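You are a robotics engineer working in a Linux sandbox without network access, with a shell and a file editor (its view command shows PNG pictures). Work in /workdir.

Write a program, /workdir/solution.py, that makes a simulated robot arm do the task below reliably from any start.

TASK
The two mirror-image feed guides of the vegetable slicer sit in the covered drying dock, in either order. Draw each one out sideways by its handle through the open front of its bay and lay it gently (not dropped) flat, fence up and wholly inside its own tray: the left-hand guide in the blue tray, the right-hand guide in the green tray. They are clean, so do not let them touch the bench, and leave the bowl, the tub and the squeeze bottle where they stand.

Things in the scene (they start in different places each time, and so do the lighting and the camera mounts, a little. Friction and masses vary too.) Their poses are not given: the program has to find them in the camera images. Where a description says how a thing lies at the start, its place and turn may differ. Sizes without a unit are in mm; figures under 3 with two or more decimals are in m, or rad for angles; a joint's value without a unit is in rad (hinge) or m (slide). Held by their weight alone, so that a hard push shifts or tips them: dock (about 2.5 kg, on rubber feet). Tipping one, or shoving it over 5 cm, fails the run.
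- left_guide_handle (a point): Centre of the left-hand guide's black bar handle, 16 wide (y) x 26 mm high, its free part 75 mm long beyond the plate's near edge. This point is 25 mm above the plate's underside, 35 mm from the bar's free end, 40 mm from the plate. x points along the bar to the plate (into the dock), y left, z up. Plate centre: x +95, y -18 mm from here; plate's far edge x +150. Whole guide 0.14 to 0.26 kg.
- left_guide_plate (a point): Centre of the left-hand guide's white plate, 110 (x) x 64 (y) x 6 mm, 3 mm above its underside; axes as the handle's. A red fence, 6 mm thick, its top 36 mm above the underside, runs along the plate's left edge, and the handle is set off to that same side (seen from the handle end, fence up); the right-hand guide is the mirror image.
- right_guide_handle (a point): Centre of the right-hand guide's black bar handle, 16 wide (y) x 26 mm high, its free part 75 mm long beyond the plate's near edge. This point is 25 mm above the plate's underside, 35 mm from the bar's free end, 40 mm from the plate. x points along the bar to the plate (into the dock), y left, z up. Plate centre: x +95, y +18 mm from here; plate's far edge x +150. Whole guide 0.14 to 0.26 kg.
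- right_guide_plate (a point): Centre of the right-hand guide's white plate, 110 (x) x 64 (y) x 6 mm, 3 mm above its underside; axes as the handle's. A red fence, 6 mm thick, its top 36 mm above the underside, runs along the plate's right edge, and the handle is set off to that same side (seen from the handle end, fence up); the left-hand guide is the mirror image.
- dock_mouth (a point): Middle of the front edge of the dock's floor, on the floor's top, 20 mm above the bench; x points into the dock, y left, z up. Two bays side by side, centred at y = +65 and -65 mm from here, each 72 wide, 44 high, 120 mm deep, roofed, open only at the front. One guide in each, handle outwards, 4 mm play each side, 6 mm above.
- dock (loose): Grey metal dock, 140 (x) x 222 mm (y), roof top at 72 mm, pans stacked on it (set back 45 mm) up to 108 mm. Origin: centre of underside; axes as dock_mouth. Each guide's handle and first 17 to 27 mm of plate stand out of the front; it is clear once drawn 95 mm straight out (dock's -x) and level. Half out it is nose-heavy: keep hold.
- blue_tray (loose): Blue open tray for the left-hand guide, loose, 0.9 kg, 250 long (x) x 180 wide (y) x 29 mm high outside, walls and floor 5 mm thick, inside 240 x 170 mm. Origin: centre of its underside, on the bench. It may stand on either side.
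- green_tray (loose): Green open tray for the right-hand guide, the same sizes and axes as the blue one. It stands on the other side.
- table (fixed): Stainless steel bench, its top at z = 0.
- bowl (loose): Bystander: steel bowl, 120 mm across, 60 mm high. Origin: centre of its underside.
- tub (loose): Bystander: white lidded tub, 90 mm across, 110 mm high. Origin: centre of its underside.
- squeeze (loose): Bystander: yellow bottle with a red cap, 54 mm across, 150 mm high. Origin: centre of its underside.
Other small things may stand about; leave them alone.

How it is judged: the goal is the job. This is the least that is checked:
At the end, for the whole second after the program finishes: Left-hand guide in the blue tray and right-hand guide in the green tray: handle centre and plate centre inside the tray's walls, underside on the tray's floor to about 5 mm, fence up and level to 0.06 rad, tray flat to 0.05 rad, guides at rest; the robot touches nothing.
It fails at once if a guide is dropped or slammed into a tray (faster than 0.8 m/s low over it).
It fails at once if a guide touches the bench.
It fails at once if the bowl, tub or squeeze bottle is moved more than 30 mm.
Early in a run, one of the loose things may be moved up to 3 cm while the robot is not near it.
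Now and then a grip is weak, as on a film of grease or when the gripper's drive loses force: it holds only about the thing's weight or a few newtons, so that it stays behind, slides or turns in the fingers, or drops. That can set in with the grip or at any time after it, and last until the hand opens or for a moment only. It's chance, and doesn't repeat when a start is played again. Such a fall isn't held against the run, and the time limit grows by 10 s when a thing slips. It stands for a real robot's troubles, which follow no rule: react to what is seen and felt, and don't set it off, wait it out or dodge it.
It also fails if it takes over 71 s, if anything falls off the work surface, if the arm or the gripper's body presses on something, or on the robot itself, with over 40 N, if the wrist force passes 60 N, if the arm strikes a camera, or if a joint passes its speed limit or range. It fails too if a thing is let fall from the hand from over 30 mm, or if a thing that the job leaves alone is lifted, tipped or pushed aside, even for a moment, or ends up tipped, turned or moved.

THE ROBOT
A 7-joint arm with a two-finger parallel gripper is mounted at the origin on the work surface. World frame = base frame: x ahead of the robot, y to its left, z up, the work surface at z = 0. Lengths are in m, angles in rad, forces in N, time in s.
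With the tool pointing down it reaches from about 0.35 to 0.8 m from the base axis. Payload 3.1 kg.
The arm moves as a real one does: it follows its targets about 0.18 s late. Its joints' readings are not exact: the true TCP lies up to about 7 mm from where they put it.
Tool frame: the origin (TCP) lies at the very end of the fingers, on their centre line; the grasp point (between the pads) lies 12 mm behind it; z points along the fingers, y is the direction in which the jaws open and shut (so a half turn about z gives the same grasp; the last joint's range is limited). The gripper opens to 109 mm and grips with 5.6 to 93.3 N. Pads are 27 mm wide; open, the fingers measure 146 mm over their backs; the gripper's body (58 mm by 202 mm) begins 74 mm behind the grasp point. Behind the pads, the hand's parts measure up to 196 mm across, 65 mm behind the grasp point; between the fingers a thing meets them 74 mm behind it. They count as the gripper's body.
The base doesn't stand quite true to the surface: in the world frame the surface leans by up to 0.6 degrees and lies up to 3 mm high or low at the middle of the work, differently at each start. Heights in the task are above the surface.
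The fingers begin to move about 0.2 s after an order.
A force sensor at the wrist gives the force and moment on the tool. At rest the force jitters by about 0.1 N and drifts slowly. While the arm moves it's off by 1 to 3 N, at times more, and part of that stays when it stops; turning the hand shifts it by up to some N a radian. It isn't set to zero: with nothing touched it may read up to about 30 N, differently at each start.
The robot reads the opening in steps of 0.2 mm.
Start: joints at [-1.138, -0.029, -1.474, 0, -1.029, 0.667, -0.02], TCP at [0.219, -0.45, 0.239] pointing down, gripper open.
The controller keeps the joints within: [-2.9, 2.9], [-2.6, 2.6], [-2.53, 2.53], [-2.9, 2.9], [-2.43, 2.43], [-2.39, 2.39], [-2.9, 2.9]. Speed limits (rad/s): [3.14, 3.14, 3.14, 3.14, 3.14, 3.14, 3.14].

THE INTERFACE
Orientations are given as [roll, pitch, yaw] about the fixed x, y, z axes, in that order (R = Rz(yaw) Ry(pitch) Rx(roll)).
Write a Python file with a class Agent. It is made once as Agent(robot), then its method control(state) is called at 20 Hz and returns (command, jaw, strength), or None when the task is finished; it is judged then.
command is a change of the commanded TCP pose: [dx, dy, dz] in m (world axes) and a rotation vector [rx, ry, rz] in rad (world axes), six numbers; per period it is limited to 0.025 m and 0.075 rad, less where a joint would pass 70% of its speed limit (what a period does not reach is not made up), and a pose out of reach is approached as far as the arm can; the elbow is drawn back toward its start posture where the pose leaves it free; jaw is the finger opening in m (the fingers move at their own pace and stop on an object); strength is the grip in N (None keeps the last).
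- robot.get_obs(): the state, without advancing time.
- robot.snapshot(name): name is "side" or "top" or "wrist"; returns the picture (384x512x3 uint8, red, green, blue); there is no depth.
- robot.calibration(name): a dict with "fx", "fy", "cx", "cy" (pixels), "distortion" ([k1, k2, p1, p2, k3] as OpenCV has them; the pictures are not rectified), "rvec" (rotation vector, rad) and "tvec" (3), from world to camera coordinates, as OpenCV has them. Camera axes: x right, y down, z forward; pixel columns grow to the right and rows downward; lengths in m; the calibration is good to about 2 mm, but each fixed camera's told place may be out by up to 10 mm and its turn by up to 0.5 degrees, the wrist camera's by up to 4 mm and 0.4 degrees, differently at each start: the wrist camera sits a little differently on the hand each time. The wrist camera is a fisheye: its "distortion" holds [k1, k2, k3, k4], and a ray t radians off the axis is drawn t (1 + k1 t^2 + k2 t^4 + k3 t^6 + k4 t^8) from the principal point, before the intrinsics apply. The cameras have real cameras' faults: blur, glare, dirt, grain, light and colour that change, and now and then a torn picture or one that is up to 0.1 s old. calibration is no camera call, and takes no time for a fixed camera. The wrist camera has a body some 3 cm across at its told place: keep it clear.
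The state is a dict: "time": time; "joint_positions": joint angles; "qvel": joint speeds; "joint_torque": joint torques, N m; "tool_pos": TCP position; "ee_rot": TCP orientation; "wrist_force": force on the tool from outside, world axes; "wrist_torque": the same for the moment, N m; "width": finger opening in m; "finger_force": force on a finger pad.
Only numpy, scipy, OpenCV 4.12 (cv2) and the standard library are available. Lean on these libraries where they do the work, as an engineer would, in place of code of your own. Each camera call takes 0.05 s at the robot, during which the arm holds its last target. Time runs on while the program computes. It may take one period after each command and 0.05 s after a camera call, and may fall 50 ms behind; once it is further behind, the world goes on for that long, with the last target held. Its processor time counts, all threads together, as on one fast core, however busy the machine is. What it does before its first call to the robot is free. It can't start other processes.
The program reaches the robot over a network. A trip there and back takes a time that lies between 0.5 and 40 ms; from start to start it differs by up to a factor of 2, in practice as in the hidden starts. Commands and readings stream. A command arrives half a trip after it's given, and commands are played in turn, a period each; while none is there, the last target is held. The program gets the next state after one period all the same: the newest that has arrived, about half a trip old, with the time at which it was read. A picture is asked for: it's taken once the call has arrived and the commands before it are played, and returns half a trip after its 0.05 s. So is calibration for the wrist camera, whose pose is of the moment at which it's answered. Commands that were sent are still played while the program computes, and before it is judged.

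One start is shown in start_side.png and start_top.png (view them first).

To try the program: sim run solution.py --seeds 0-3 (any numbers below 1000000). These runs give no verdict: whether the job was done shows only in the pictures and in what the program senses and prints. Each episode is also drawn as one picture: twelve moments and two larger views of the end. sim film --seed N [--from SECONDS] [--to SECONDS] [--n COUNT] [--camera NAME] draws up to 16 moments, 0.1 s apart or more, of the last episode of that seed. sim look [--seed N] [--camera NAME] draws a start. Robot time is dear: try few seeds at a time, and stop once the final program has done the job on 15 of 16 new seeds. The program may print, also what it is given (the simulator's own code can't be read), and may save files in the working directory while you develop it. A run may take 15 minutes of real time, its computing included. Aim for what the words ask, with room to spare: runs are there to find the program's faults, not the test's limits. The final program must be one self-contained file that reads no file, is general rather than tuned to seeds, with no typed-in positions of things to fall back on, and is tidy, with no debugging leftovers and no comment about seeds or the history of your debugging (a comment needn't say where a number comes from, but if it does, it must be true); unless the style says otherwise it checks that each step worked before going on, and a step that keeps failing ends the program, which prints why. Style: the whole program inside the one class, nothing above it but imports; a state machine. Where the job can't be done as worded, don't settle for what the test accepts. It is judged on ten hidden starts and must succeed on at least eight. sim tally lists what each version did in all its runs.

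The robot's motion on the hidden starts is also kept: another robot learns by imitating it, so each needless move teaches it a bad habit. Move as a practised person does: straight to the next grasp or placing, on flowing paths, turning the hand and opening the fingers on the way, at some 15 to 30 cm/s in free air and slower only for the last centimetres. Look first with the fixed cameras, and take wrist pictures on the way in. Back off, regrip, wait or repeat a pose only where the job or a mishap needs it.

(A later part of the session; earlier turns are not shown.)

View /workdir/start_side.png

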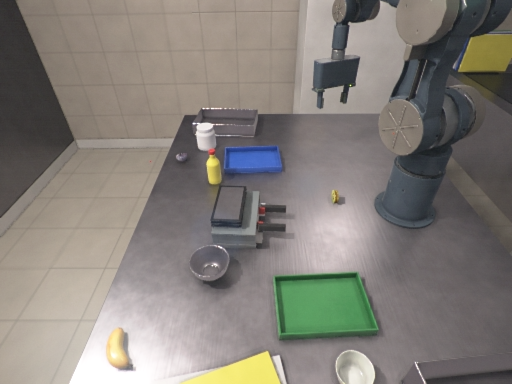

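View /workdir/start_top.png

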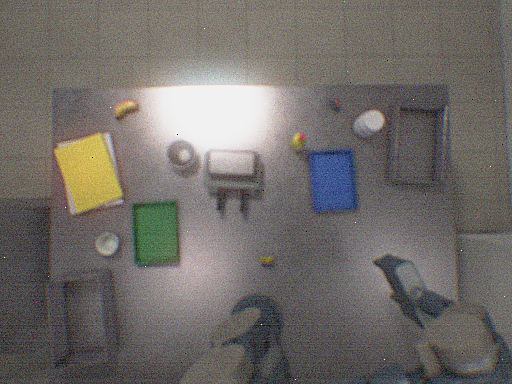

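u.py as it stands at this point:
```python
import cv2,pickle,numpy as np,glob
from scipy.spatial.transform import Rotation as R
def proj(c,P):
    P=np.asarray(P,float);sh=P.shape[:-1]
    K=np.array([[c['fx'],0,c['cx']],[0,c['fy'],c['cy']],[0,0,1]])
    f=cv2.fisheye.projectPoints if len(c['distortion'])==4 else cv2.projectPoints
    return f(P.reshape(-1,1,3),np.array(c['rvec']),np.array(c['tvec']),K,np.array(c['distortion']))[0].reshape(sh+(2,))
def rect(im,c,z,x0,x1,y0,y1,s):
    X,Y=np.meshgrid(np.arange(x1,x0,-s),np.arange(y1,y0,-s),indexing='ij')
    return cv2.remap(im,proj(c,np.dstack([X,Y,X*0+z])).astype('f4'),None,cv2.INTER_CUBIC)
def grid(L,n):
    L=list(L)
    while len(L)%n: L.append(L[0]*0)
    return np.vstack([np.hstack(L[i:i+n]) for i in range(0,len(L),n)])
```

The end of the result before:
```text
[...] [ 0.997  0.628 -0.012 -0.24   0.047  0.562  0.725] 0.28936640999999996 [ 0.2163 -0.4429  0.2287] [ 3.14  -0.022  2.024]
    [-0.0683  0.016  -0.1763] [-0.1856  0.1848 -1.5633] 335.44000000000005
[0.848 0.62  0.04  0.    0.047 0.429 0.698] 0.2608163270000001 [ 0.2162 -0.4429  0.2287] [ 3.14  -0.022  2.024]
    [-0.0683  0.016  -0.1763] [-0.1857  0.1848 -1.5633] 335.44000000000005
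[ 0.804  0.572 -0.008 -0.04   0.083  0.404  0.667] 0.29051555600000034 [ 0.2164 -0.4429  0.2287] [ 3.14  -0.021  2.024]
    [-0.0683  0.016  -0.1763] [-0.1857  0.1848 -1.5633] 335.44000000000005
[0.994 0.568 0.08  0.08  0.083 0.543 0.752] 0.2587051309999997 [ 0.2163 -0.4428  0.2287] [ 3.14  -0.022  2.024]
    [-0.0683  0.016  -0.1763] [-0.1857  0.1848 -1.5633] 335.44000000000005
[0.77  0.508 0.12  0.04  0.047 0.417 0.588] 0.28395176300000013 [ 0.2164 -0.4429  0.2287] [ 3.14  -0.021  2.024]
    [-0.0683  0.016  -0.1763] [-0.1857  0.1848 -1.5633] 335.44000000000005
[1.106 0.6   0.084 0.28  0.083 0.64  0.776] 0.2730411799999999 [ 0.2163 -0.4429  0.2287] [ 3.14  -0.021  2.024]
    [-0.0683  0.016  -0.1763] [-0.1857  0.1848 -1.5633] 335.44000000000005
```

```bash
cd /workdir; (cat u.py; sed -n '2,/return np.array/p' c.py; cat <<'E'
class Agent:
    def __init__(s, robot):
        s.r=robot; s.g=s.run(); s.log=[]; s.pics=[]; s.jaw=.109
    def control(s, st):
        s.st=st
        return next(s.g,None)
    def move(s,p,Rg,T,w=20):
        p0,R0=s.p.copy(),s.R; rv=(Rg*R0.inv()).as_rotvec(); n=int(T*20)
        for i in range(1,n+w+1):
            u=min(1,i/n);u=u**3*(10-15*u+6*u*u);pn=p0+(p-p0)*u;Rn=R.from_rotvec(rv*u)*R0
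            c=np.r_[pn-s.p,(Rn*s.R.inv()).as_rotvec()];s.p,s.R=pn,Rn
            s.log.append((s.st,pn,Rn.as_rotvec()))
            yield c,s.jaw,60
    def pic(s):
        t0=s.r.get_obs()['time'];im=s.r.snapshot('wrist');t1=s.r.get_obs()['time'];c=s.r.calibration('wrist');t2=s.r.get_obs()['time']
        print(s.st['time'],t0,t1,t2);s.pics.append((im,c,s.st))
    def run(s):
        ims={n:s.r.snapshot(n) for n in('side','top')};cals={n:s.r.calibration(n) for n in ims}
        b=coarse(ims,cals);print(b)
        s.p=s.st['tool_pos'].copy();s.R=R.from_euler('xyz',s.st['ee_rot'])
        Rd=R.from_euler('z',b[3]);o=np.r_[b[1:3],0];Rg=R.from_euler('xyz',[np.pi,0,np.pi+b[3]])
        yield from s.move(o+Rd.apply([-.07,-.14,.2]),Rg,2.8);s.pic()
        s.jaw=.06
        yield from s.move(o+Rd.apply([-.06,-b[4],.15]),Rg,1);s.pic()
        s.jaw=.05
        yield from s.move(o+Rd.apply([-.055,-b[4],.09]),Rg,1);s.pic()
        s.jaw=.016
        yield from s.move(o+Rd.apply([-.15,-b[4],.09]),Rg,1);s.pic()
        pickle.dump(dict(ims=ims,cals=cals,b=b,log=s.log,pics=s.pics),open('d/w%d.pkl'%(b[0]*1e4),'wb'))
E
) > probe2.py; sim run probe2.py --seeds 9-12; python3 -c "
from u import *
D=[pickle.load(open(f,'rb')) for f in sorted(glob.glob('d/w*.pkl'))]
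cv2.imwrite('a.png',grid([p[0] for d in D for p in d['pics']],4)[...,::-1])
"; python3 -c "import matplotlib"
```

View /workdir/a.png

```text
seed 9: ran (11.72 s, 0.21 s of it while the program computed)
  peaks (forces smoothed over 0.04 s; joint_speed as a share of its limit): {'wrist_N': 1.01, 'joint_speed': 0.23}
  printed:
    [0.82231313 0.556      0.088      0.12       0.083      0.38081226
     0.73583478]
    4.125 4.125 4.1917 4.2
    6.2 6.2 6.2583 6.2667
    8.2667 8.2667 8.3333 8.3417
    10.3417 10.3417 10.4083 10.4167
seed 10: ran (11.72 s, 0.19 s of it while the program computed)
  peaks (forces smoothed over 0.04 s; joint_speed as a share of its limit): {'wrist_N': 1.24, 'joint_speed': 0.17}
  printed:
    [ 0.7720269   0.552      -0.076      -0.28        0.047       0.37963614
      0.65398455]
    4.1083 4.1083 4.175 4.1833
    6.1833 6.1833 6.25 6.2583
    8.2583 8.2583 8.325 8.3333
    10.3333 10.3333 10.4 10.4083
seed 11: ran (11.72 s, 0.19 s of it while the program computed)
  peaks (forces smoothed over 0.04 s; joint_speed as a share of its limit): {'wrist_N': 1.04, 'joint_speed': 0.24}
  printed:
    [ 0.82227206  0.54        0.108      -0.04        0.083       0.41279656
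      0.68245918]
    4.1167 4.1167 4.175 4.1917
    6.1917 6.1917 6.25 6.2667
    8.2667 8.2667 8.325 8.3417
    10.3417 10.3417 10.4 10.4167
seed 12: ran (11.72 s, 0.21 s of it while the program computed)
  peaks (forces smoothed over 0.04 s; joint_speed as a share of its limit): {'wrist_N': 1.36, 'joint_speed': 0.27}
  printed:
    [0.96410918 0.492      0.164      0.04       0.047      0.50560093
     0.76418036]
    4.125 4.125 4.1917 4.2
    6.2 6.2 6.2667 6.275
    8.275 8.275 8.3417 8.35
    10.35 10.35 10.4167 10.425
seed 9 drawn, picture: /workdir/pics/film_13_9.png
seed 10 drawn, picture: /workdir/pics/film_13_10.png
seed 11 drawn, picture: /workdir/pics/film_13_11.png
seed 12 drawn, picture: /workdir/pics/film_13_12.png
4 run
Traceback (most recent call last):
  File "<string>", line 1, in <module>
    import matplotlib
ModuleNotFoundError: No module named 'matplotlib'
```

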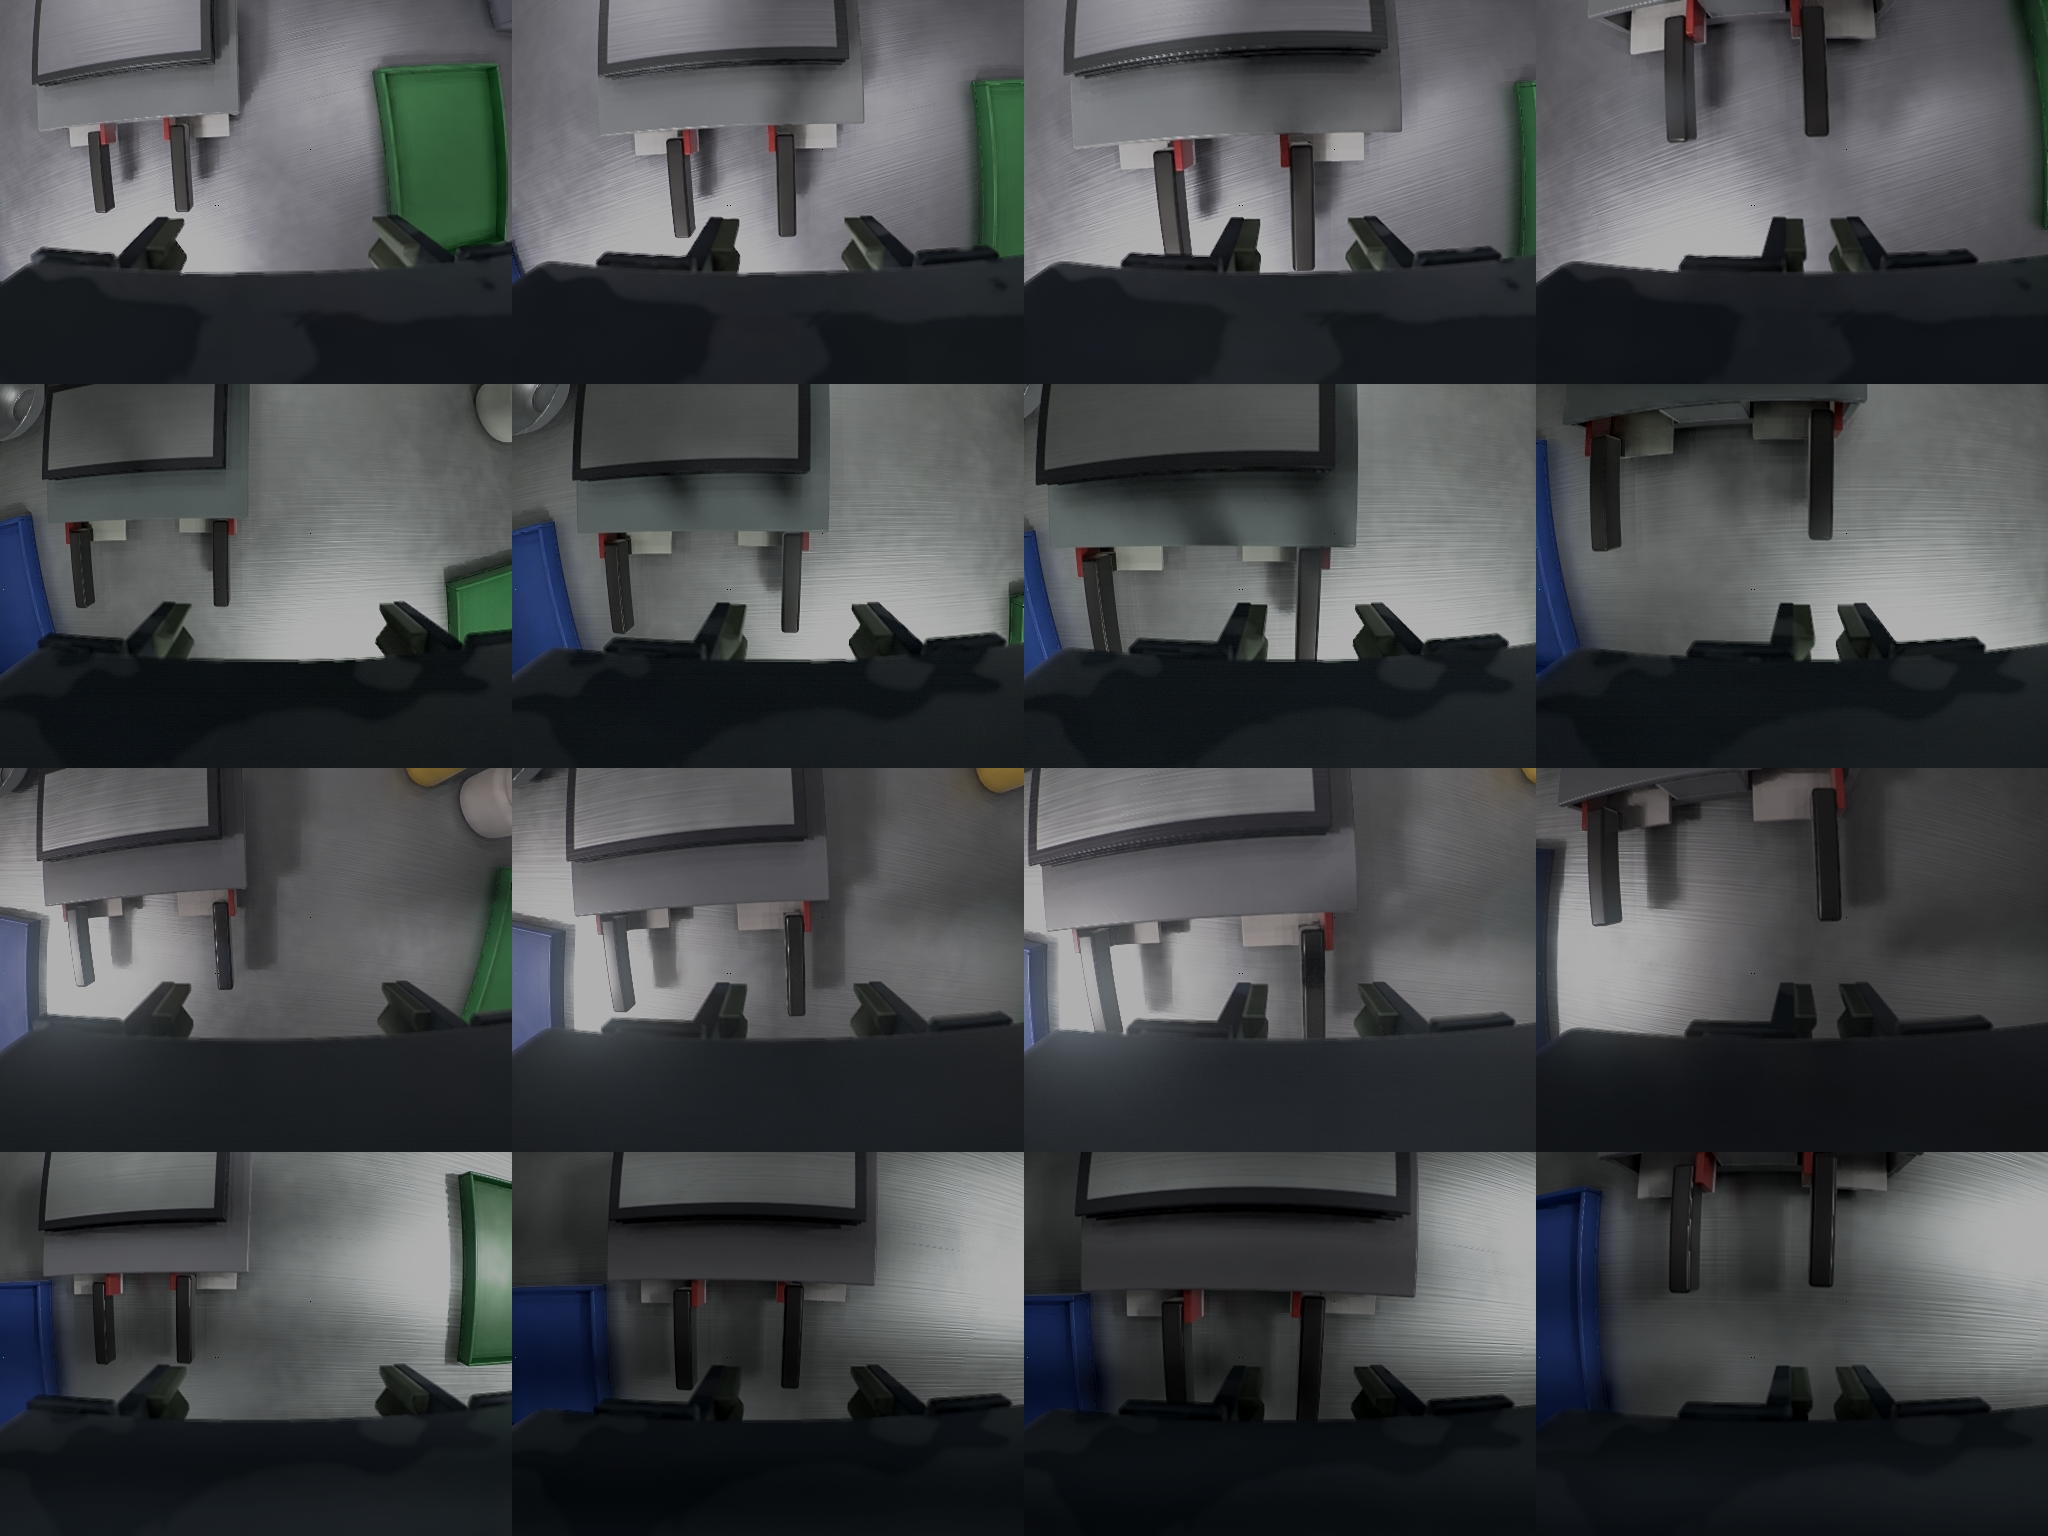

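```bash
cd /workdir; python3 -c "
from u import *
np.set_printoptions(suppress=True,linewidth=200)
D=[pickle.load(open(f,'rb')) for f in sorted(glob.glob('d/w*.pkl'))]
for d in D[:2]:
  for st,p,rv in d['log'][::4]:
    e=(R.from_euler('xyz',st['ee_rot'])*R.from_rotvec(rv).inv()).as_rotvec()
    print(st['time'],p.round(3),((st['tool_pos']-p)*1e3).round(1),(e*1e3).round(0),st['wrist_force'].round(1),st['wrist_torque'].round(2),st['width'],st['joint_positions'].round(2))
  print()
cv2.imwrite('a.png',grid([cv2.resize((255*(d['pics'][k][0][:300]/255)**.7).astype('u1'),None,fx=2,fy=2,interpolation=cv2.INTER_CUBIC) for d in D[:3] for k in (2,3)],2)[...,::-1])
"
```

View /workdir/a.png

View /workdir/pics/film_13_12.png

```text
0.0 [ 0.216 -0.443  0.229] [-0. -0.  0.] [ 0.  0. -0.] [ 4.1 21.7 12.6] [-0.55 -0.36  0.8 ] 0.109386 [-1.14 -0.02 -1.49  0.   -1.03  0.67 -0.02]
0.5083 [ 0.218 -0.441  0.229] [-1.5 -1.3 -0.1] [ 1.  0. -5.] [ 3.9 21.9 12.4] [-0.53 -0.35  0.79] 0.109386 [-1.14 -0.02 -1.49  0.   -1.03  0.67 -0.02]
0.7083 [ 0.224 -0.435  0.228] [-5.8 -8.7  3.6] [ -5.  -2. -23.] [ 4.1 22.  12. ] [-0.52 -0.32  0.79] 0.108974 [-1.14 -0.03 -1.48  0.   -1.03  0.67 -0.02]
0.9083 [ 0.236 -0.421  0.226] [-10.6 -21.1  10.9] [-18.  -8. -48.] [ 4.  21.4 12.6] [-0.54 -0.33  0.77] 0.108974 [-1.12 -0.04 -1.49  0.   -1.03  0.66 -0.03]
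1.1083 [ 0.255 -0.401  0.224] [-18.2 -29.3  12.2] [-17.  -8. -76.] [ 3.9 21.4 12.3] [-0.5  -0.31  0.79] 0.108974 [-1.09 -0.06 -1.5   0.   -1.04  0.65 -0.04]
1.3083 [ 0.28  -0.374  0.221] [-25.  -37.1  13.4] [ -17.   -9. -100.] [ 4.3 21.3 13.2] [-0.47 -0.32  0.78] 0.108974 [-1.04 -0.08 -1.53  0.   -1.05  0.64 -0.05]
1.5083 [ 0.308 -0.342  0.217] [-30.2 -42.9  14.2] [ -16.  -10. -119.] [ 4.6 21.1 12.3] [-0.42 -0.33  0.76] 0.108974 [-0.97 -0.11 -1.56  0.   -1.06  0.62 -0.07]
1.7083 [ 0.339 -0.309  0.213] [-32.8 -45.9  14.7] [ -15.  -12. -129.] [ 3.7 21.4 12.9] [-0.37 -0.33  0.76] 0.108974 [-0.88 -0.13 -1.59  0.   -1.07  0.61 -0.08]
1.9083 [ 0.369 -0.276  0.21 ] [-32.5 -45.6  14.8] [ -13.  -14. -127.] [ 4.2 21.9 11.7] [-0.3  -0.33  0.72] 0.108974 [-0.79 -0.14 -1.61  0.   -1.07  0.6  -0.1 ]
2.1083 [ 0.396 -0.246  0.206] [-30.2 -41.5  14.7] [ -11.  -15. -116.] [ 4.3 21.9 11.5] [-0.21 -0.28  0.69] 0.108974 [-0.69 -0.15 -1.61  0.   -1.07  0.59 -0.11]
2.3083 [ 0.418 -0.222  0.204] [-25.2 -35.   13.4] [ -9. -15. -96.] [ 4.2 21.1 11.4] [-0.17 -0.29  0.65] 0.108974 [-0.6  -0.13 -1.61  0.   -1.06  0.59 -0.12]
2.5083 [ 0.433 -0.205  0.202] [-18.1 -27.   12.4] [ -8. -17. -69.] [ 4.3 21.7 12.7] [-0.14 -0.3   0.61] 0.108974 [-0.53 -0.12 -1.6   0.   -1.05  0.59 -0.14]
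2.7083 [ 0.442 -0.195  0.2  ] [ -9.4 -19.4  11.3] [ -8. -20. -42.] [ 4.4 21.6 12.3] [-0.12 -0.28  0.57] 0.108974 [-0.48 -0.1  -1.59  0.   -1.04  0.59 -0.15]
2.9083 [ 0.446 -0.192  0.2  ] [ -2.8 -12.5  10.2] [ -8. -20. -19.] [ 4.4 21.6 12.2] [-0.11 -0.28  0.55] 0.108974 [-0.45 -0.08 -1.58  0.   -1.03  0.59 -0.15]
3.1083 [ 0.446 -0.191  0.2  ] [ 1.2 -8.3  9.9] [ -8. -20.  -4.] [ 4.1 21.  12.2] [-0.12 -0.25  0.54] 0.108974 [-0.44 -0.08 -1.58  0.   -1.03  0.59 -0.16]
3.3083 [ 0.446 -0.191  0.2  ] [ 2.2 -7.2  9.9] [ -8. -20.  -1.] [ 4.2 21.1 12.3] [-0.12 -0.25  0.54] 0.108974 [-0.44 -0.08 -1.58  0.   -1.03  0.59 -0.16]
3.5083 [ 0.446 -0.191  0.2  ] [ 2.3 -7.   9.8] [ -8. -20.  -1.] [ 4.1 21.  12.4] [-0.12 -0.25  0.54] 0.108974 [-0.44 -0.08 -1.58  0.   -1.03  0.59 -0.16]
3.7083 [ 0.446 -0.191  0.2  ] [ 2.4 -6.9  9.8] [ -8. -20.  -0.] [ 4.2 21.1 12.5] [-0.13 -0.24  0.55] 0.108974 [-0.44 -0.08 -1.58  0.   -1.03  0.59 -0.16]
3.9083 [ 0.446 -0.191  0.2  ] [ 2.5 -6.8  9.8] [ -8. -20.  -0.] [ 4.2 21.  12.4] [-0.12 -0.25  0.54] 0.108974 [-0.44 -0.08 -1.58  0.   -1.03  0.59 -0.16]
4.1083 [ 0.446 -0.191  0.2  ] [ 2.4 -6.8  9.8] [ -7. -20.  -0.] [ 4.2 21.1 12.3] [-0.13 -0.24  0.54] 0.108974 [-0.44 -0.08 -1.58  0.   -1.03  0.59 -0.16]
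4.3833 [ 0.45  -0.182  0.195] [ -1.1 -15.5  15. ] [ -8. -20.   0.] [ 4.1 20.7 12.4] [-0.15 -0.23  0.55] 0.108974 [-0.44 -0.08 -1.58  0.   -1.03  0.59 -0.16]
4.5833 [ 0.46  -0.156  0.18 ] [ -8.  -34.7  26.8] [ -8. -22.  -2.] [ 4.  19.6 13. ] [-0.21 -0.22  0.53] 0.08054599999999999 [-0.42 -0.08 -1.58  0.   -1.03  0.58 -0.14]
4.7833 [ 0.473 -0.125  0.162] [-11.4 -41.1  30. ] [ -6. -21.  -0.] [ 3.5 20.9 12. ] [-0.16 -0.23  0.54] 0.060357999999999995 [-0.37 -0.07 -1.61  0.   -1.02  0.56 -0.09]
4.9833 [ 0.48  -0.107  0.151] [ -6.9 -28.3  22.7] [ -5. -19.   3.] [ 4.1 21.9 11.8] [-0.09 -0.27  0.54] 0.059946 [-0.3  -0.05 -1.63  0.   -1.    0.54 -0.02]
5.1833 [ 0.481 -0.105  0.15 ] [ -0.1 -11.   12.4] [ -6. -18.   3.] [ 4.  22.1 11.7] [-0.06 -0.28  0.54] 0.059946 [-0.25 -0.04 -1.64 -0.   -0.99  0.53  0.02]
5.3833 [ 0.481 -0.105  0.15 ] [ 2.3 -7.6 10.4] [ -8. -20.  -0.] [ 4.3 21.1 12.2] [-0.13 -0.25  0.54] 0.059946 [-0.25 -0.03 -1.64 -0.   -0.99  0.53  0.03]
5.5833 [ 0.481 -0.105  0.15 ] [ 2.5 -7.5 10.2] [ -8. -21.  -1.] [ 4.1 21.2 12.3] [-0.13 -0.25  0.54] 0.059946 [-0.25 -0.03 -1.64 -0.   -0.99  0.53  0.04]
5.7833 [ 0.481 -0.105  0.15 ] [ 2.4 -7.1  9.9] [ -8. -20.  -1.] [ 4.1 21.1 12.4] [-0.13 -0.24  0.54] 0.059946 [-0.24 -0.03 -1.64 -0.   -0.99  0.53  0.04]
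5.9833 [ 0.481 -0.105  0.15 ] [ 2.4 -6.9  9.8] [ -8. -20.  -0.] [ 4.1 21.2 12.4] [-0.13 -0.25  0.54] 0.059946 [-0.24 -0.03 -1.64 -0.   -0.99  0.53  0.04]
6.1833 [ 0.481 -0.105  0.15 ] [ 2.4 -6.8  9.9] [ -8. -20.  -0.] [ 4.  21.  12.4] [-0.13 -0.24  0.54] 0.059946 [-0.24 -0.03 -1.64 -0.   -0.99  0.53  0.04]
6.4583 [ 0.482 -0.105  0.144] [ 2.  -6.7 15.9] [ -8. -20.  -0.] [ 4.  21.1 12.7] [-0.12 -0.24  0.54] 0.059946 [-0.24 -0.03 -1.64 -0.   -0.99  0.53  0.04]
6.6583 [ 0.483 -0.105  0.126] [ 1.6 -6.5 29.2] [ -8. -22.  -0.] [ 4.4 20.9 12.6] [-0.13 -0.25  0.55] 0.050263999999999996 [-0.24 -0.03 -1.65 -0.   -0.98  0.52  0.04]
6.8583 [ 0.485 -0.106  0.104] [ 0.6 -6.2 33.8] [ -8. -20.  -0.] [ 4.2 21.1 13.2] [-0.13 -0.25  0.55] 0.050058 [-0.24 -0.01 -1.67 -0.   -0.97  0.5   0.04]
7.0583 [ 0.486 -0.106  0.092] [ 0.6 -6.2 25. ] [ -7. -18.   0.] [ 5.  21.  11.9] [-0.13 -0.24  0.55] 0.050058 [-0.24  0.01 -1.69 -0.   -0.95  0.47  0.04]
7.2583 [ 0.486 -0.106  0.09 ] [ 1.5 -6.4 13.1] [ -7. -18.   0.] [ 4.4 20.5 11.8] [-0.13 -0.25  0.55] 0.050058 [-0.24  0.03 -1.7  -0.   -0.93  0.46  0.04]
7.4583 [ 0.486 -0.106  0.09 ] [ 2.8 -6.7 10.6] [ -8. -21.   0.] [ 4.2 21.3 12.4] [-0.13 -0.26  0.55] 0.050058 [-0.24  0.03 -1.71 -0.   -0.93  0.45  0.04]
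7.6583 [ 0.486 -0.106  0.09 ] [ 2.9 -6.7 10.3] [ -8. -21.   0.] [ 4.1 21.  12.5] [-0.13 -0.25  0.55] 0.050058 [-0.24  0.03 -1.71 -0.   -0.93  0.45  0.04]
7.8583 [ 0.486 -0.106  0.09 ] [ 2.6 -6.7  9.9] [ -8. -20.   0.] [ 4.2 21.1 12.5] [-0.13 -0.25  0.55] 0.050058 [-0.24  0.03 -1.71 -0.   -0.93  0.45  0.04]
8.0583 [ 0.486 -0.106  0.09 ] [ 2.5 -6.6  9.8] [ -8. -20.   0.] [ 4.  21.1 12.5] [-0.14 -0.25  0.55] 0.050058 [-0.24  0.03 -1.71 -0.   -0.93  0.45  0.04]
8.2583 [ 0.486 -0.106  0.09 ] [ 2.6 -6.8  9.8] [ -8. -20.  -0.] [ 4.1 21.1 12.5] [-0.13 -0.25  0.54] 0.050058 [-0.24  0.03 -1.71 -0.   -0.93  0.45  0.04]
8.5333 [ 0.477 -0.103  0.09 ] [11.8 -9.5  9.6] [ -8. -20.  -0.] [ 4.2 21.  12.7] [-0.13 -0.26  0.55] 0.050058 [-0.24  0.03 -1.71 -0.   -0.93  0.45  0.04]
8.7333 [ 0.449 -0.095  0.09 ] [ 31.2 -15.5   8.7] [ -8. -19.  -0.] [ 4.9 21.  12.1] [-0.15 -0.32  0.54] 0.022248 [-0.24  0.01 -1.73 -0.   -0.94  0.44  0.04]
8.9333 [ 0.416 -0.086  0.09 ] [ 39.5 -18.3  10. ] [ -8. -21.  -2.] [ 3.9 21.1 12.1] [-0.13 -0.28  0.54] 0.016068 [-0.24 -0.07 -1.8  -0.   -0.97  0.42  0.04]
9.1333 [ 0.397 -0.08   0.09 ] [ 27.3 -14.6  11. ] [ -8. -22.  -1.] [ 4.3 21.6 12.1] [-0.12 -0.19  0.54] 0.016068 [-0.24 -0.17 -1.89 -0.   -1.02  0.38  0.04]
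9.3333 [ 0.395 -0.08   0.09 ] [ 8.9 -9.2 11.5] [ -8. -23.  -1.] [ 3.6 20.5 12. ] [-0.11 -0.14  0.54] 0.016068 [-0.24 -0.25 -1.95 -0.   -1.05  0.36  0.04]
9.5333 [ 0.395 -0.08   0.09 ] [ 3.7 -7.4 10.3] [ -8. -22.  -1.] [ 4.1 21.3 12.3] [-0.12 -0.22  0.54] 0.016068 [-0.24 -0.26 -1.96 -0.   -1.06  0.36  0.04]
9.7333 [ 0.395 -0.08   0.09 ] [ 2.7 -6.9  9.6] [ -7. -20.  -0.] [ 4.3 21.2 12.4] [-0.13 -0.24  0.53] 0.016068 [-0.24 -0.26 -1.96 -0.   -1.06  0.36  0.04]
9.9333 [ 0.395 -0.08   0.09 ] [ 2.6 -6.8  9.7] [ -8. -20.  -0.] [ 4.1 21.1 12.4] [-0.13 -0.25  0.55] 0.016068 [-0.24 -0.26 -1.96 -0.   -1.06  0.36  0.04]
10.1333 [ 0.395 -0.08   0.09 ] [ 2.6 -6.8  9.8] [ -8. -21.  -0.] [ 4.2 21.1 12.3] [-0.13 -0.24  0.55] 0.016068 [-0.24 -0.26 -1.96 -0.   -1.06  0.36  0.04]

0.0 [ 0.216 -0.443  0.229] [-0. -0.  0.] [ 0.  0. -0.] [-9.8  6.2 -7.4] [-0.08 -0.1   0.03] 0.109386 [-1.14 -0.02 -1.49  0.   -1.03  0.67 -0.02]
0.5167 [ 0.218 -0.44   0.229] [-1.6 -2.3 -0.1] [ 1.  0. -7.] [-10.    6.2  -7.9] [-0.05 -0.09  0.02] 0.109386 [-1.14 -0.02 -1.49  0.   -1.03  0.67 -0.02]
0.7167 [ 0.224 -0.43   0.228] [ -5.6 -13.9   4.5] [ -8.  -3. -29.] [-9.8  5.8 -8.1] [-0.1  -0.07  0.03] 0.108974 [-1.13 -0.03 -1.49  0.   -1.03  0.67 -0.02]
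0.9167 [ 0.238 -0.407  0.226] [-11.5 -29.5  10.9] [-18.  -8. -60.] [-10.1   5.4  -7.5] [-0.09 -0.06  0.03] 0.108974 [-1.11 -0.05 -1.5   0.   -1.04  0.66 -0.03]
1.1167 [ 0.258 -0.373  0.224] [-19.3 -42.7  12.2] [-17.  -8. -94.] [-11.1   5.7  -8.5] [-0.08 -0.05  0.02] 0.108974 [-1.07 -0.09 -1.53  0.   -1.06  0.64 -0.04]
1.3167 [ 0.285 -0.329  0.221] [-26.4 -55.   13.5] [ -17.  -10. -126.] [-10.4   5.5  -7.5] [-0.06 -0.05  0.01] 0.108974 [-1.   -0.14 -1.58  0.   -1.08  0.62 -0.05]
1.5167 [ 0.316 -0.277  0.217] [-31.6 -64.3  14.6] [ -16.  -12. -149.] [-9.2  6.4 -7.4] [-0.04 -0.06 -0.  ] 0.108974 [-0.9  -0.2  -1.64  0.   -1.1   0.6  -0.07]
1.7167 [ 0.349 -0.222  0.213] [-34.  -68.9  15.3] [ -15.  -15. -160.] [-10.4   5.1  -6.7] [-0.01 -0.07 -0.03] 0.108974 [-0.77 -0.25 -1.68  0.   -1.13  0.57 -0.07]
1.9167 [ 0.381 -0.168  0.21 ] [-33.4 -68.5  15.5] [ -12.  -18. -158.] [-9.   6.7 -8.3] [ 0.02 -0.08 -0.04] 0.108974 [-0.62 -0.28 -1.71  0.   -1.14  0.56 -0.06]
2.1167 [ 0.41  -0.12   0.206] [-31.1 -62.3  15.4] [  -9.  -18. -143.] [-9.5  6.8 -8. ] [ 0.08 -0.04 -0.06] 0.108974 [-0.47 -0.28 -1.72  0.   -1.13  0.55 -0.05]
2.3167 [ 0.434 -0.08   0.204] [-25.8 -52.2  13.9] [  -5.  -19. -118.] [-8.2  6.  -8.3] [ 0.07 -0.09 -0.07] 0.108974 [-0.34 -0.26 -1.71  0.   -1.12  0.55 -0.05]
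2.5167 [ 0.451 -0.052  0.202] [-18.  -39.3  12.8] [ -3. -22. -85.] [-9.3  7.  -6.8] [ 0.09 -0.09 -0.08] 0.108974 [-0.23 -0.22 -1.69  0.   -1.1   0.55 -0.05]
2.7167 [ 0.46  -0.036  0.2  ] [-10.4 -25.5  11.6] [ -2. -22. -51.] [-9.2  6.8 -7.8] [ 0.09 -0.09 -0.08] 0.108974 [-0.16 -0.19 -1.67  0.   -1.08  0.56 -0.05]
2.9167 [ 0.464 -0.03   0.2  ] [ -3.2 -14.7  10.5] [ -2. -21. -22.] [-9.1  6.9 -7.3] [ 0.09 -0.1  -0.09] 0.108974 [-0.12 -0.16 -1.65  0.   -1.07  0.57 -0.05]
3.1167 [ 0.464 -0.029  0.2  ] [ 1.1 -8.6  9.8] [ -3. -21.  -5.] [-9.3  6.6 -7.6] [ 0.08 -0.09 -0.09] 0.108974 [-0.1  -0.15 -1.64 -0.   -1.06  0.57 -0.06]
3.3167 [ 0.464 -0.029  0.2  ] [ 2.1 -7.3  9.9] [ -3. -21.  -2.] [-9.2  6.4 -7.6] [ 0.05 -0.07 -0.09] 0.108974 [-0.1  -0.14 -1.64 -0.   -1.06  0.57 -0.06]
3.5167 [ 0.464 -0.029  0.2  ] [ 2.3 -7.1  9.9] [ -3. -21.  -1.] [-9.3  6.5 -7.5] [ 0.05 -0.07 -0.09] 0.108974 [-0.1  -0.14 -1.63 -0.   -1.06  0.57 -0.06]
3.7167 [ 0.464 -0.029  0.2  ] [ 2.3 -6.9  9.8] [ -3. -21.  -0.] [-9.2  6.5 -7.7] [ 0.04 -0.07 -0.09] 0.108974 [-0.1  -0.14 -1.63 -0.   -1.06  0.57 -0.06]
3.9167 [ 0.464 -0.029  0.2  ] [ 2.4 -6.8  9.8] [ -3. -21.  -0.] [-9.1  6.6 -7.6] [ 0.04 -0.08 -0.1 ] 0.108974 [-0.1  -0.14 -1.63 -0.   -1.06  0.57 -0.06]
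4.1167 [ 0.464 -0.029  0.2  ] [ 2.4 -6.8  9.9] [ -3. -21.  -0.] [-9.2  6.5 -7.5] [ 0.05 -0.06 -0.09] 0.108974 [-0.1  -0.14 -1.63 -0.   -1.06  0.57 -0.06]
4.3917 [ 0.466 -0.023  0.195] [  1.2 -12.5  15. ] [ -3. -21.   0.] [-9.2  6.5 -7.6] [ 0.03 -0.06 -0.09] 0.108974 [-0.1  -0.14 -1.63 -0.   -1.06  0.57 -0.06]
4.5917 [ 0.469 -0.006  0.18 ] [ -0.5 -24.4  26.5] [ -3. -23.  -1.] [-9.1  6.1 -6.9] [-0.   -0.08 -0.09] 0.078898 [-0.09 -0.14 -1.64 -0.   -1.05  0.56 -0.04]
4.7917 [0.474 0.014 0.162] [ -2.3 -28.6  29.3] [ -2. -21.  -0.] [-9.4  6.8 -7.3] [ 0.03 -0.07 -0.09] 0.060357999999999995 [-0.05 -0.12 -1.66 -0.   -1.04  0.55 -0.01]
4.9917 [0.476 0.026 0.151] [ -1.1 -20.5  21.9] [ -2. -20.   1.] [-8.8  6.  -7.9] [ 0.09 -0.07 -0.09] 0.059946 [-0.01 -0.1  -1.68 -0.   -1.02  0.52  0.03]
5.1917 [0.477 0.027 0.15 ] [ 1.2 -9.7 12.3] [ -2. -20.   1.] [-9.   7.3 -8. ] [ 0.1  -0.08 -0.1 ] 0.059946 [ 0.02 -0.09 -1.69 -0.   -1.01  0.51  0.06]
5.3917 [0.477 0.027 0.15 ] [ 2.6 -7.3 10.5] [ -3. -22.  -0.] [-9.3  6.8 -7.6] [ 0.05 -0.07 -0.09] 0.059946 [ 0.02 -0.08 -1.69 -0.   -1.01  0.51  0.06]
5.5917 [0.477 0.027 0.15 ] [ 2.6 -7.2 10.3] [ -3. -22.  -1.] [-9.4  6.5 -7.6] [ 0.05 -0.07 -0.09] 0.059946 [ 0.02 -0.08 -1.69 -0.   -1.01  0.51  0.07]
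5.7917 [0.477 0.027 0.15 ] [ 2.5 -6.9  9.9] [ -3. -21.  -0.] [-9.2  6.4 -7.6] [ 0.05 -0.07 -0.09] 0.059946 [ 0.03 -0.08 -1.69 -0.   -1.01  0.51  0.07]
5.9917 [0.477 0.027 0.15 ] [ 2.4 -6.8  9.9] [ -3. -21.  -0.] [-9.1  6.4 -7.5] [ 0.05 -0.07 -0.09] 0.059946 [ 0.03 -0.08 -1.69 -0.   -1.01  0.51  0.07]
6.1917 [0.477 0.027 0.15 ] [ 2.4 -6.8  9.9] [ -3. -21.  -0.] [-9.1  6.5 -7.5] [ 0.04 -0.07 -0.09] 0.059946 [ 0.03 -0.08 -1.69 -0.   -1.01  0.51  0.07]
6.4667 [0.477 0.027 0.144] [ 2.  -6.8 15.9] [ -3. -21.  -0.] [-9.3  6.5 -7.4] [ 0.05 -0.06 -0.09] 0.059946 [ 0.03 -0.08 -1.69 -0.   -1.01  0.51  0.07]
6.6667 [0.479 0.027 0.126] [ 1.5 -6.7 28.8] [ -3. -23.  -0.] [-9.3  6.8 -7. ] [ 0.05 -0.06 -0.09] 0.050263999999999996 [ 0.03 -0.08 -1.69 -0.   -1.    0.5   0.07]
6.8667 [0.481 0.027 0.104] [ 0.5 -6.6 33. ] [ -3. -21.  -0.] [-9.   6.8 -7.5] [ 0.06 -0.06 -0.1 ] 0.050058 [ 0.03 -0.06 -1.71 -0.   -0.99  0.48  0.07]
7.0667 [0.482 0.027 0.092] [ 0.4 -6.5 24.3] [ -3. -19.   0.] [-9.3  6.7 -8. ] [ 0.05 -0.07 -0.1 ] 0.050058 [ 0.03 -0.04 -1.74 -0.   -0.97  0.46  0.07]
7.2667 [0.482 0.027 0.09 ] [ 1.4 -6.5 12.8] [ -3. -19.   0.] [-8.8  7.  -8.3] [ 0.05 -0.07 -0.1 ] 0.050058 [ 0.03 -0.02 -1.75 -0.   -0.95  0.44  0.07]
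7.4667 [0.482 0.027 0.09 ] [ 2.7 -6.5 10.6] [ -3. -22.   0.] [-9.2  6.5 -7.5] [ 0.05 -0.07 -0.09] 0.050058 [ 0.03 -0.02 -1.75 -0.   -0.95  0.44  0.07]
7.6667 [0.482 0.027 0.09 ] [ 2.7 -6.7 10.3] [ -3. -22.   0.] [-9.2  6.7 -7.4] [ 0.05 -0.06 -0.1 ] 0.050058 [ 0.03 -0.02 -1.75 -0.   -0.95  0.44  0.07]
7.8667 [0.482 0.027 0.09 ] [ 2.5 -6.8 10. ] [ -3. -22.  -0.] [-9.1  6.5 -7.6] [ 0.06 -0.07 -0.1 ] 0.050058 [ 0.02 -0.02 -1.75 -0.   -0.95  0.44  0.07]
8.0667 [0.482 0.027 0.09 ] [ 2.5 -6.8  9.9] [ -3. -21.  -0.] [-9.2  6.5 -7.5] [ 0.05 -0.06 -0.09] 0.050058 [ 0.02 -0.02 -1.75 -0.   -0.95  0.44  0.07]
8.2667 [0.482 0.027 0.09 ] [ 2.6 -6.8  9.8] [ -3. -22.  -0.] [-9.1  6.6 -7.6] [ 0.05 -0.07 -0.09] 0.050058 [ 0.02 -0.02 -1.75 -0.   -0.95  0.44  0.07]
8.5417 [0.472 0.028 0.09 ] [12.  -7.1  9.5] [ -3. -21.  -0.] [-8.9  6.3 -7.5] [ 0.05 -0.1  -0.09] 0.050058 [ 0.02 -0.02 -1.76 -0.   -0.95  0.43  0.07]
8.7417 [0.443 0.029 0.09 ] [31.6 -8.5  8.8] [ -3. -20.  -1.] [-8.4  6.8 -7.6] [ 0.04 -0.16 -0.09] 0.021218 [ 0.02 -0.05 -1.78 -0.   -0.96  0.42  0.07]
8.9417 [0.409 0.03  0.09 ] [39.8 -8.8 10. ] [ -2. -22.  -1.] [-9.2  6.1 -7.3] [ 0.05 -0.11 -0.09] 0.016068 [ 0.03 -0.13 -1.85 -0.   -1.    0.4   0.07]
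9.1417 [0.389 0.031 0.09 ] [27.1 -8.1 11. ] [ -2. -23.  -1.] [-9.6  6.  -7.7] [ 0.06 -0.01 -0.09] 0.016068 [ 0.03 -0.23 -1.94 -0.   -1.04  0.37  0.08]
9.3417 [0.387 0.031 0.09 ] [ 8.8 -7.1 11.4] [ -2. -24.  -1.] [-10.    7.1  -7.7] [ 0.05  0.02 -0.1 ] 0.016068 [ 0.04 -0.3  -1.99 -0.   -1.08  0.35  0.08]
9.5417 [0.387 0.031 0.09 ] [ 3.7 -6.7 10.3] [ -2. -23.  -1.] [-9.2  6.6 -7.8] [ 0.05 -0.06 -0.09] 0.016068 [ 0.04 -0.31 -2.   -0.   -1.08  0.35  0.08]
9.7417 [0.387 0.031 0.09 ] [ 2.7 -6.6  9.6] [ -2. -21.  -0.] [-9.   6.8 -7.6] [ 0.05 -0.07 -0.09] 0.016068 [ 0.04 -0.31 -2.   -0.   -1.09  0.34  0.08]
9.9417 [0.387 0.031 0.09 ] [ 2.5 -6.5  9.7] [ -2. -21.  -0.] [-9.2  6.7 -7.3] [ 0.05 -0.06 -0.1 ] 0.016068 [ 0.04 -0.31 -2.   -0.   -1.09  0.34  0.08]
10.1417 [0.387 0.031 0.09 ] [ 2.5 -6.5  9.8] [ -2. -22.  -0.] [-9.1  6.7 -7.4] [ 0.04 -0.07 -0.09] 0.016068 [ 0.04 -0.32 -2.   -0.   -1.09  0.34  0.08]
```

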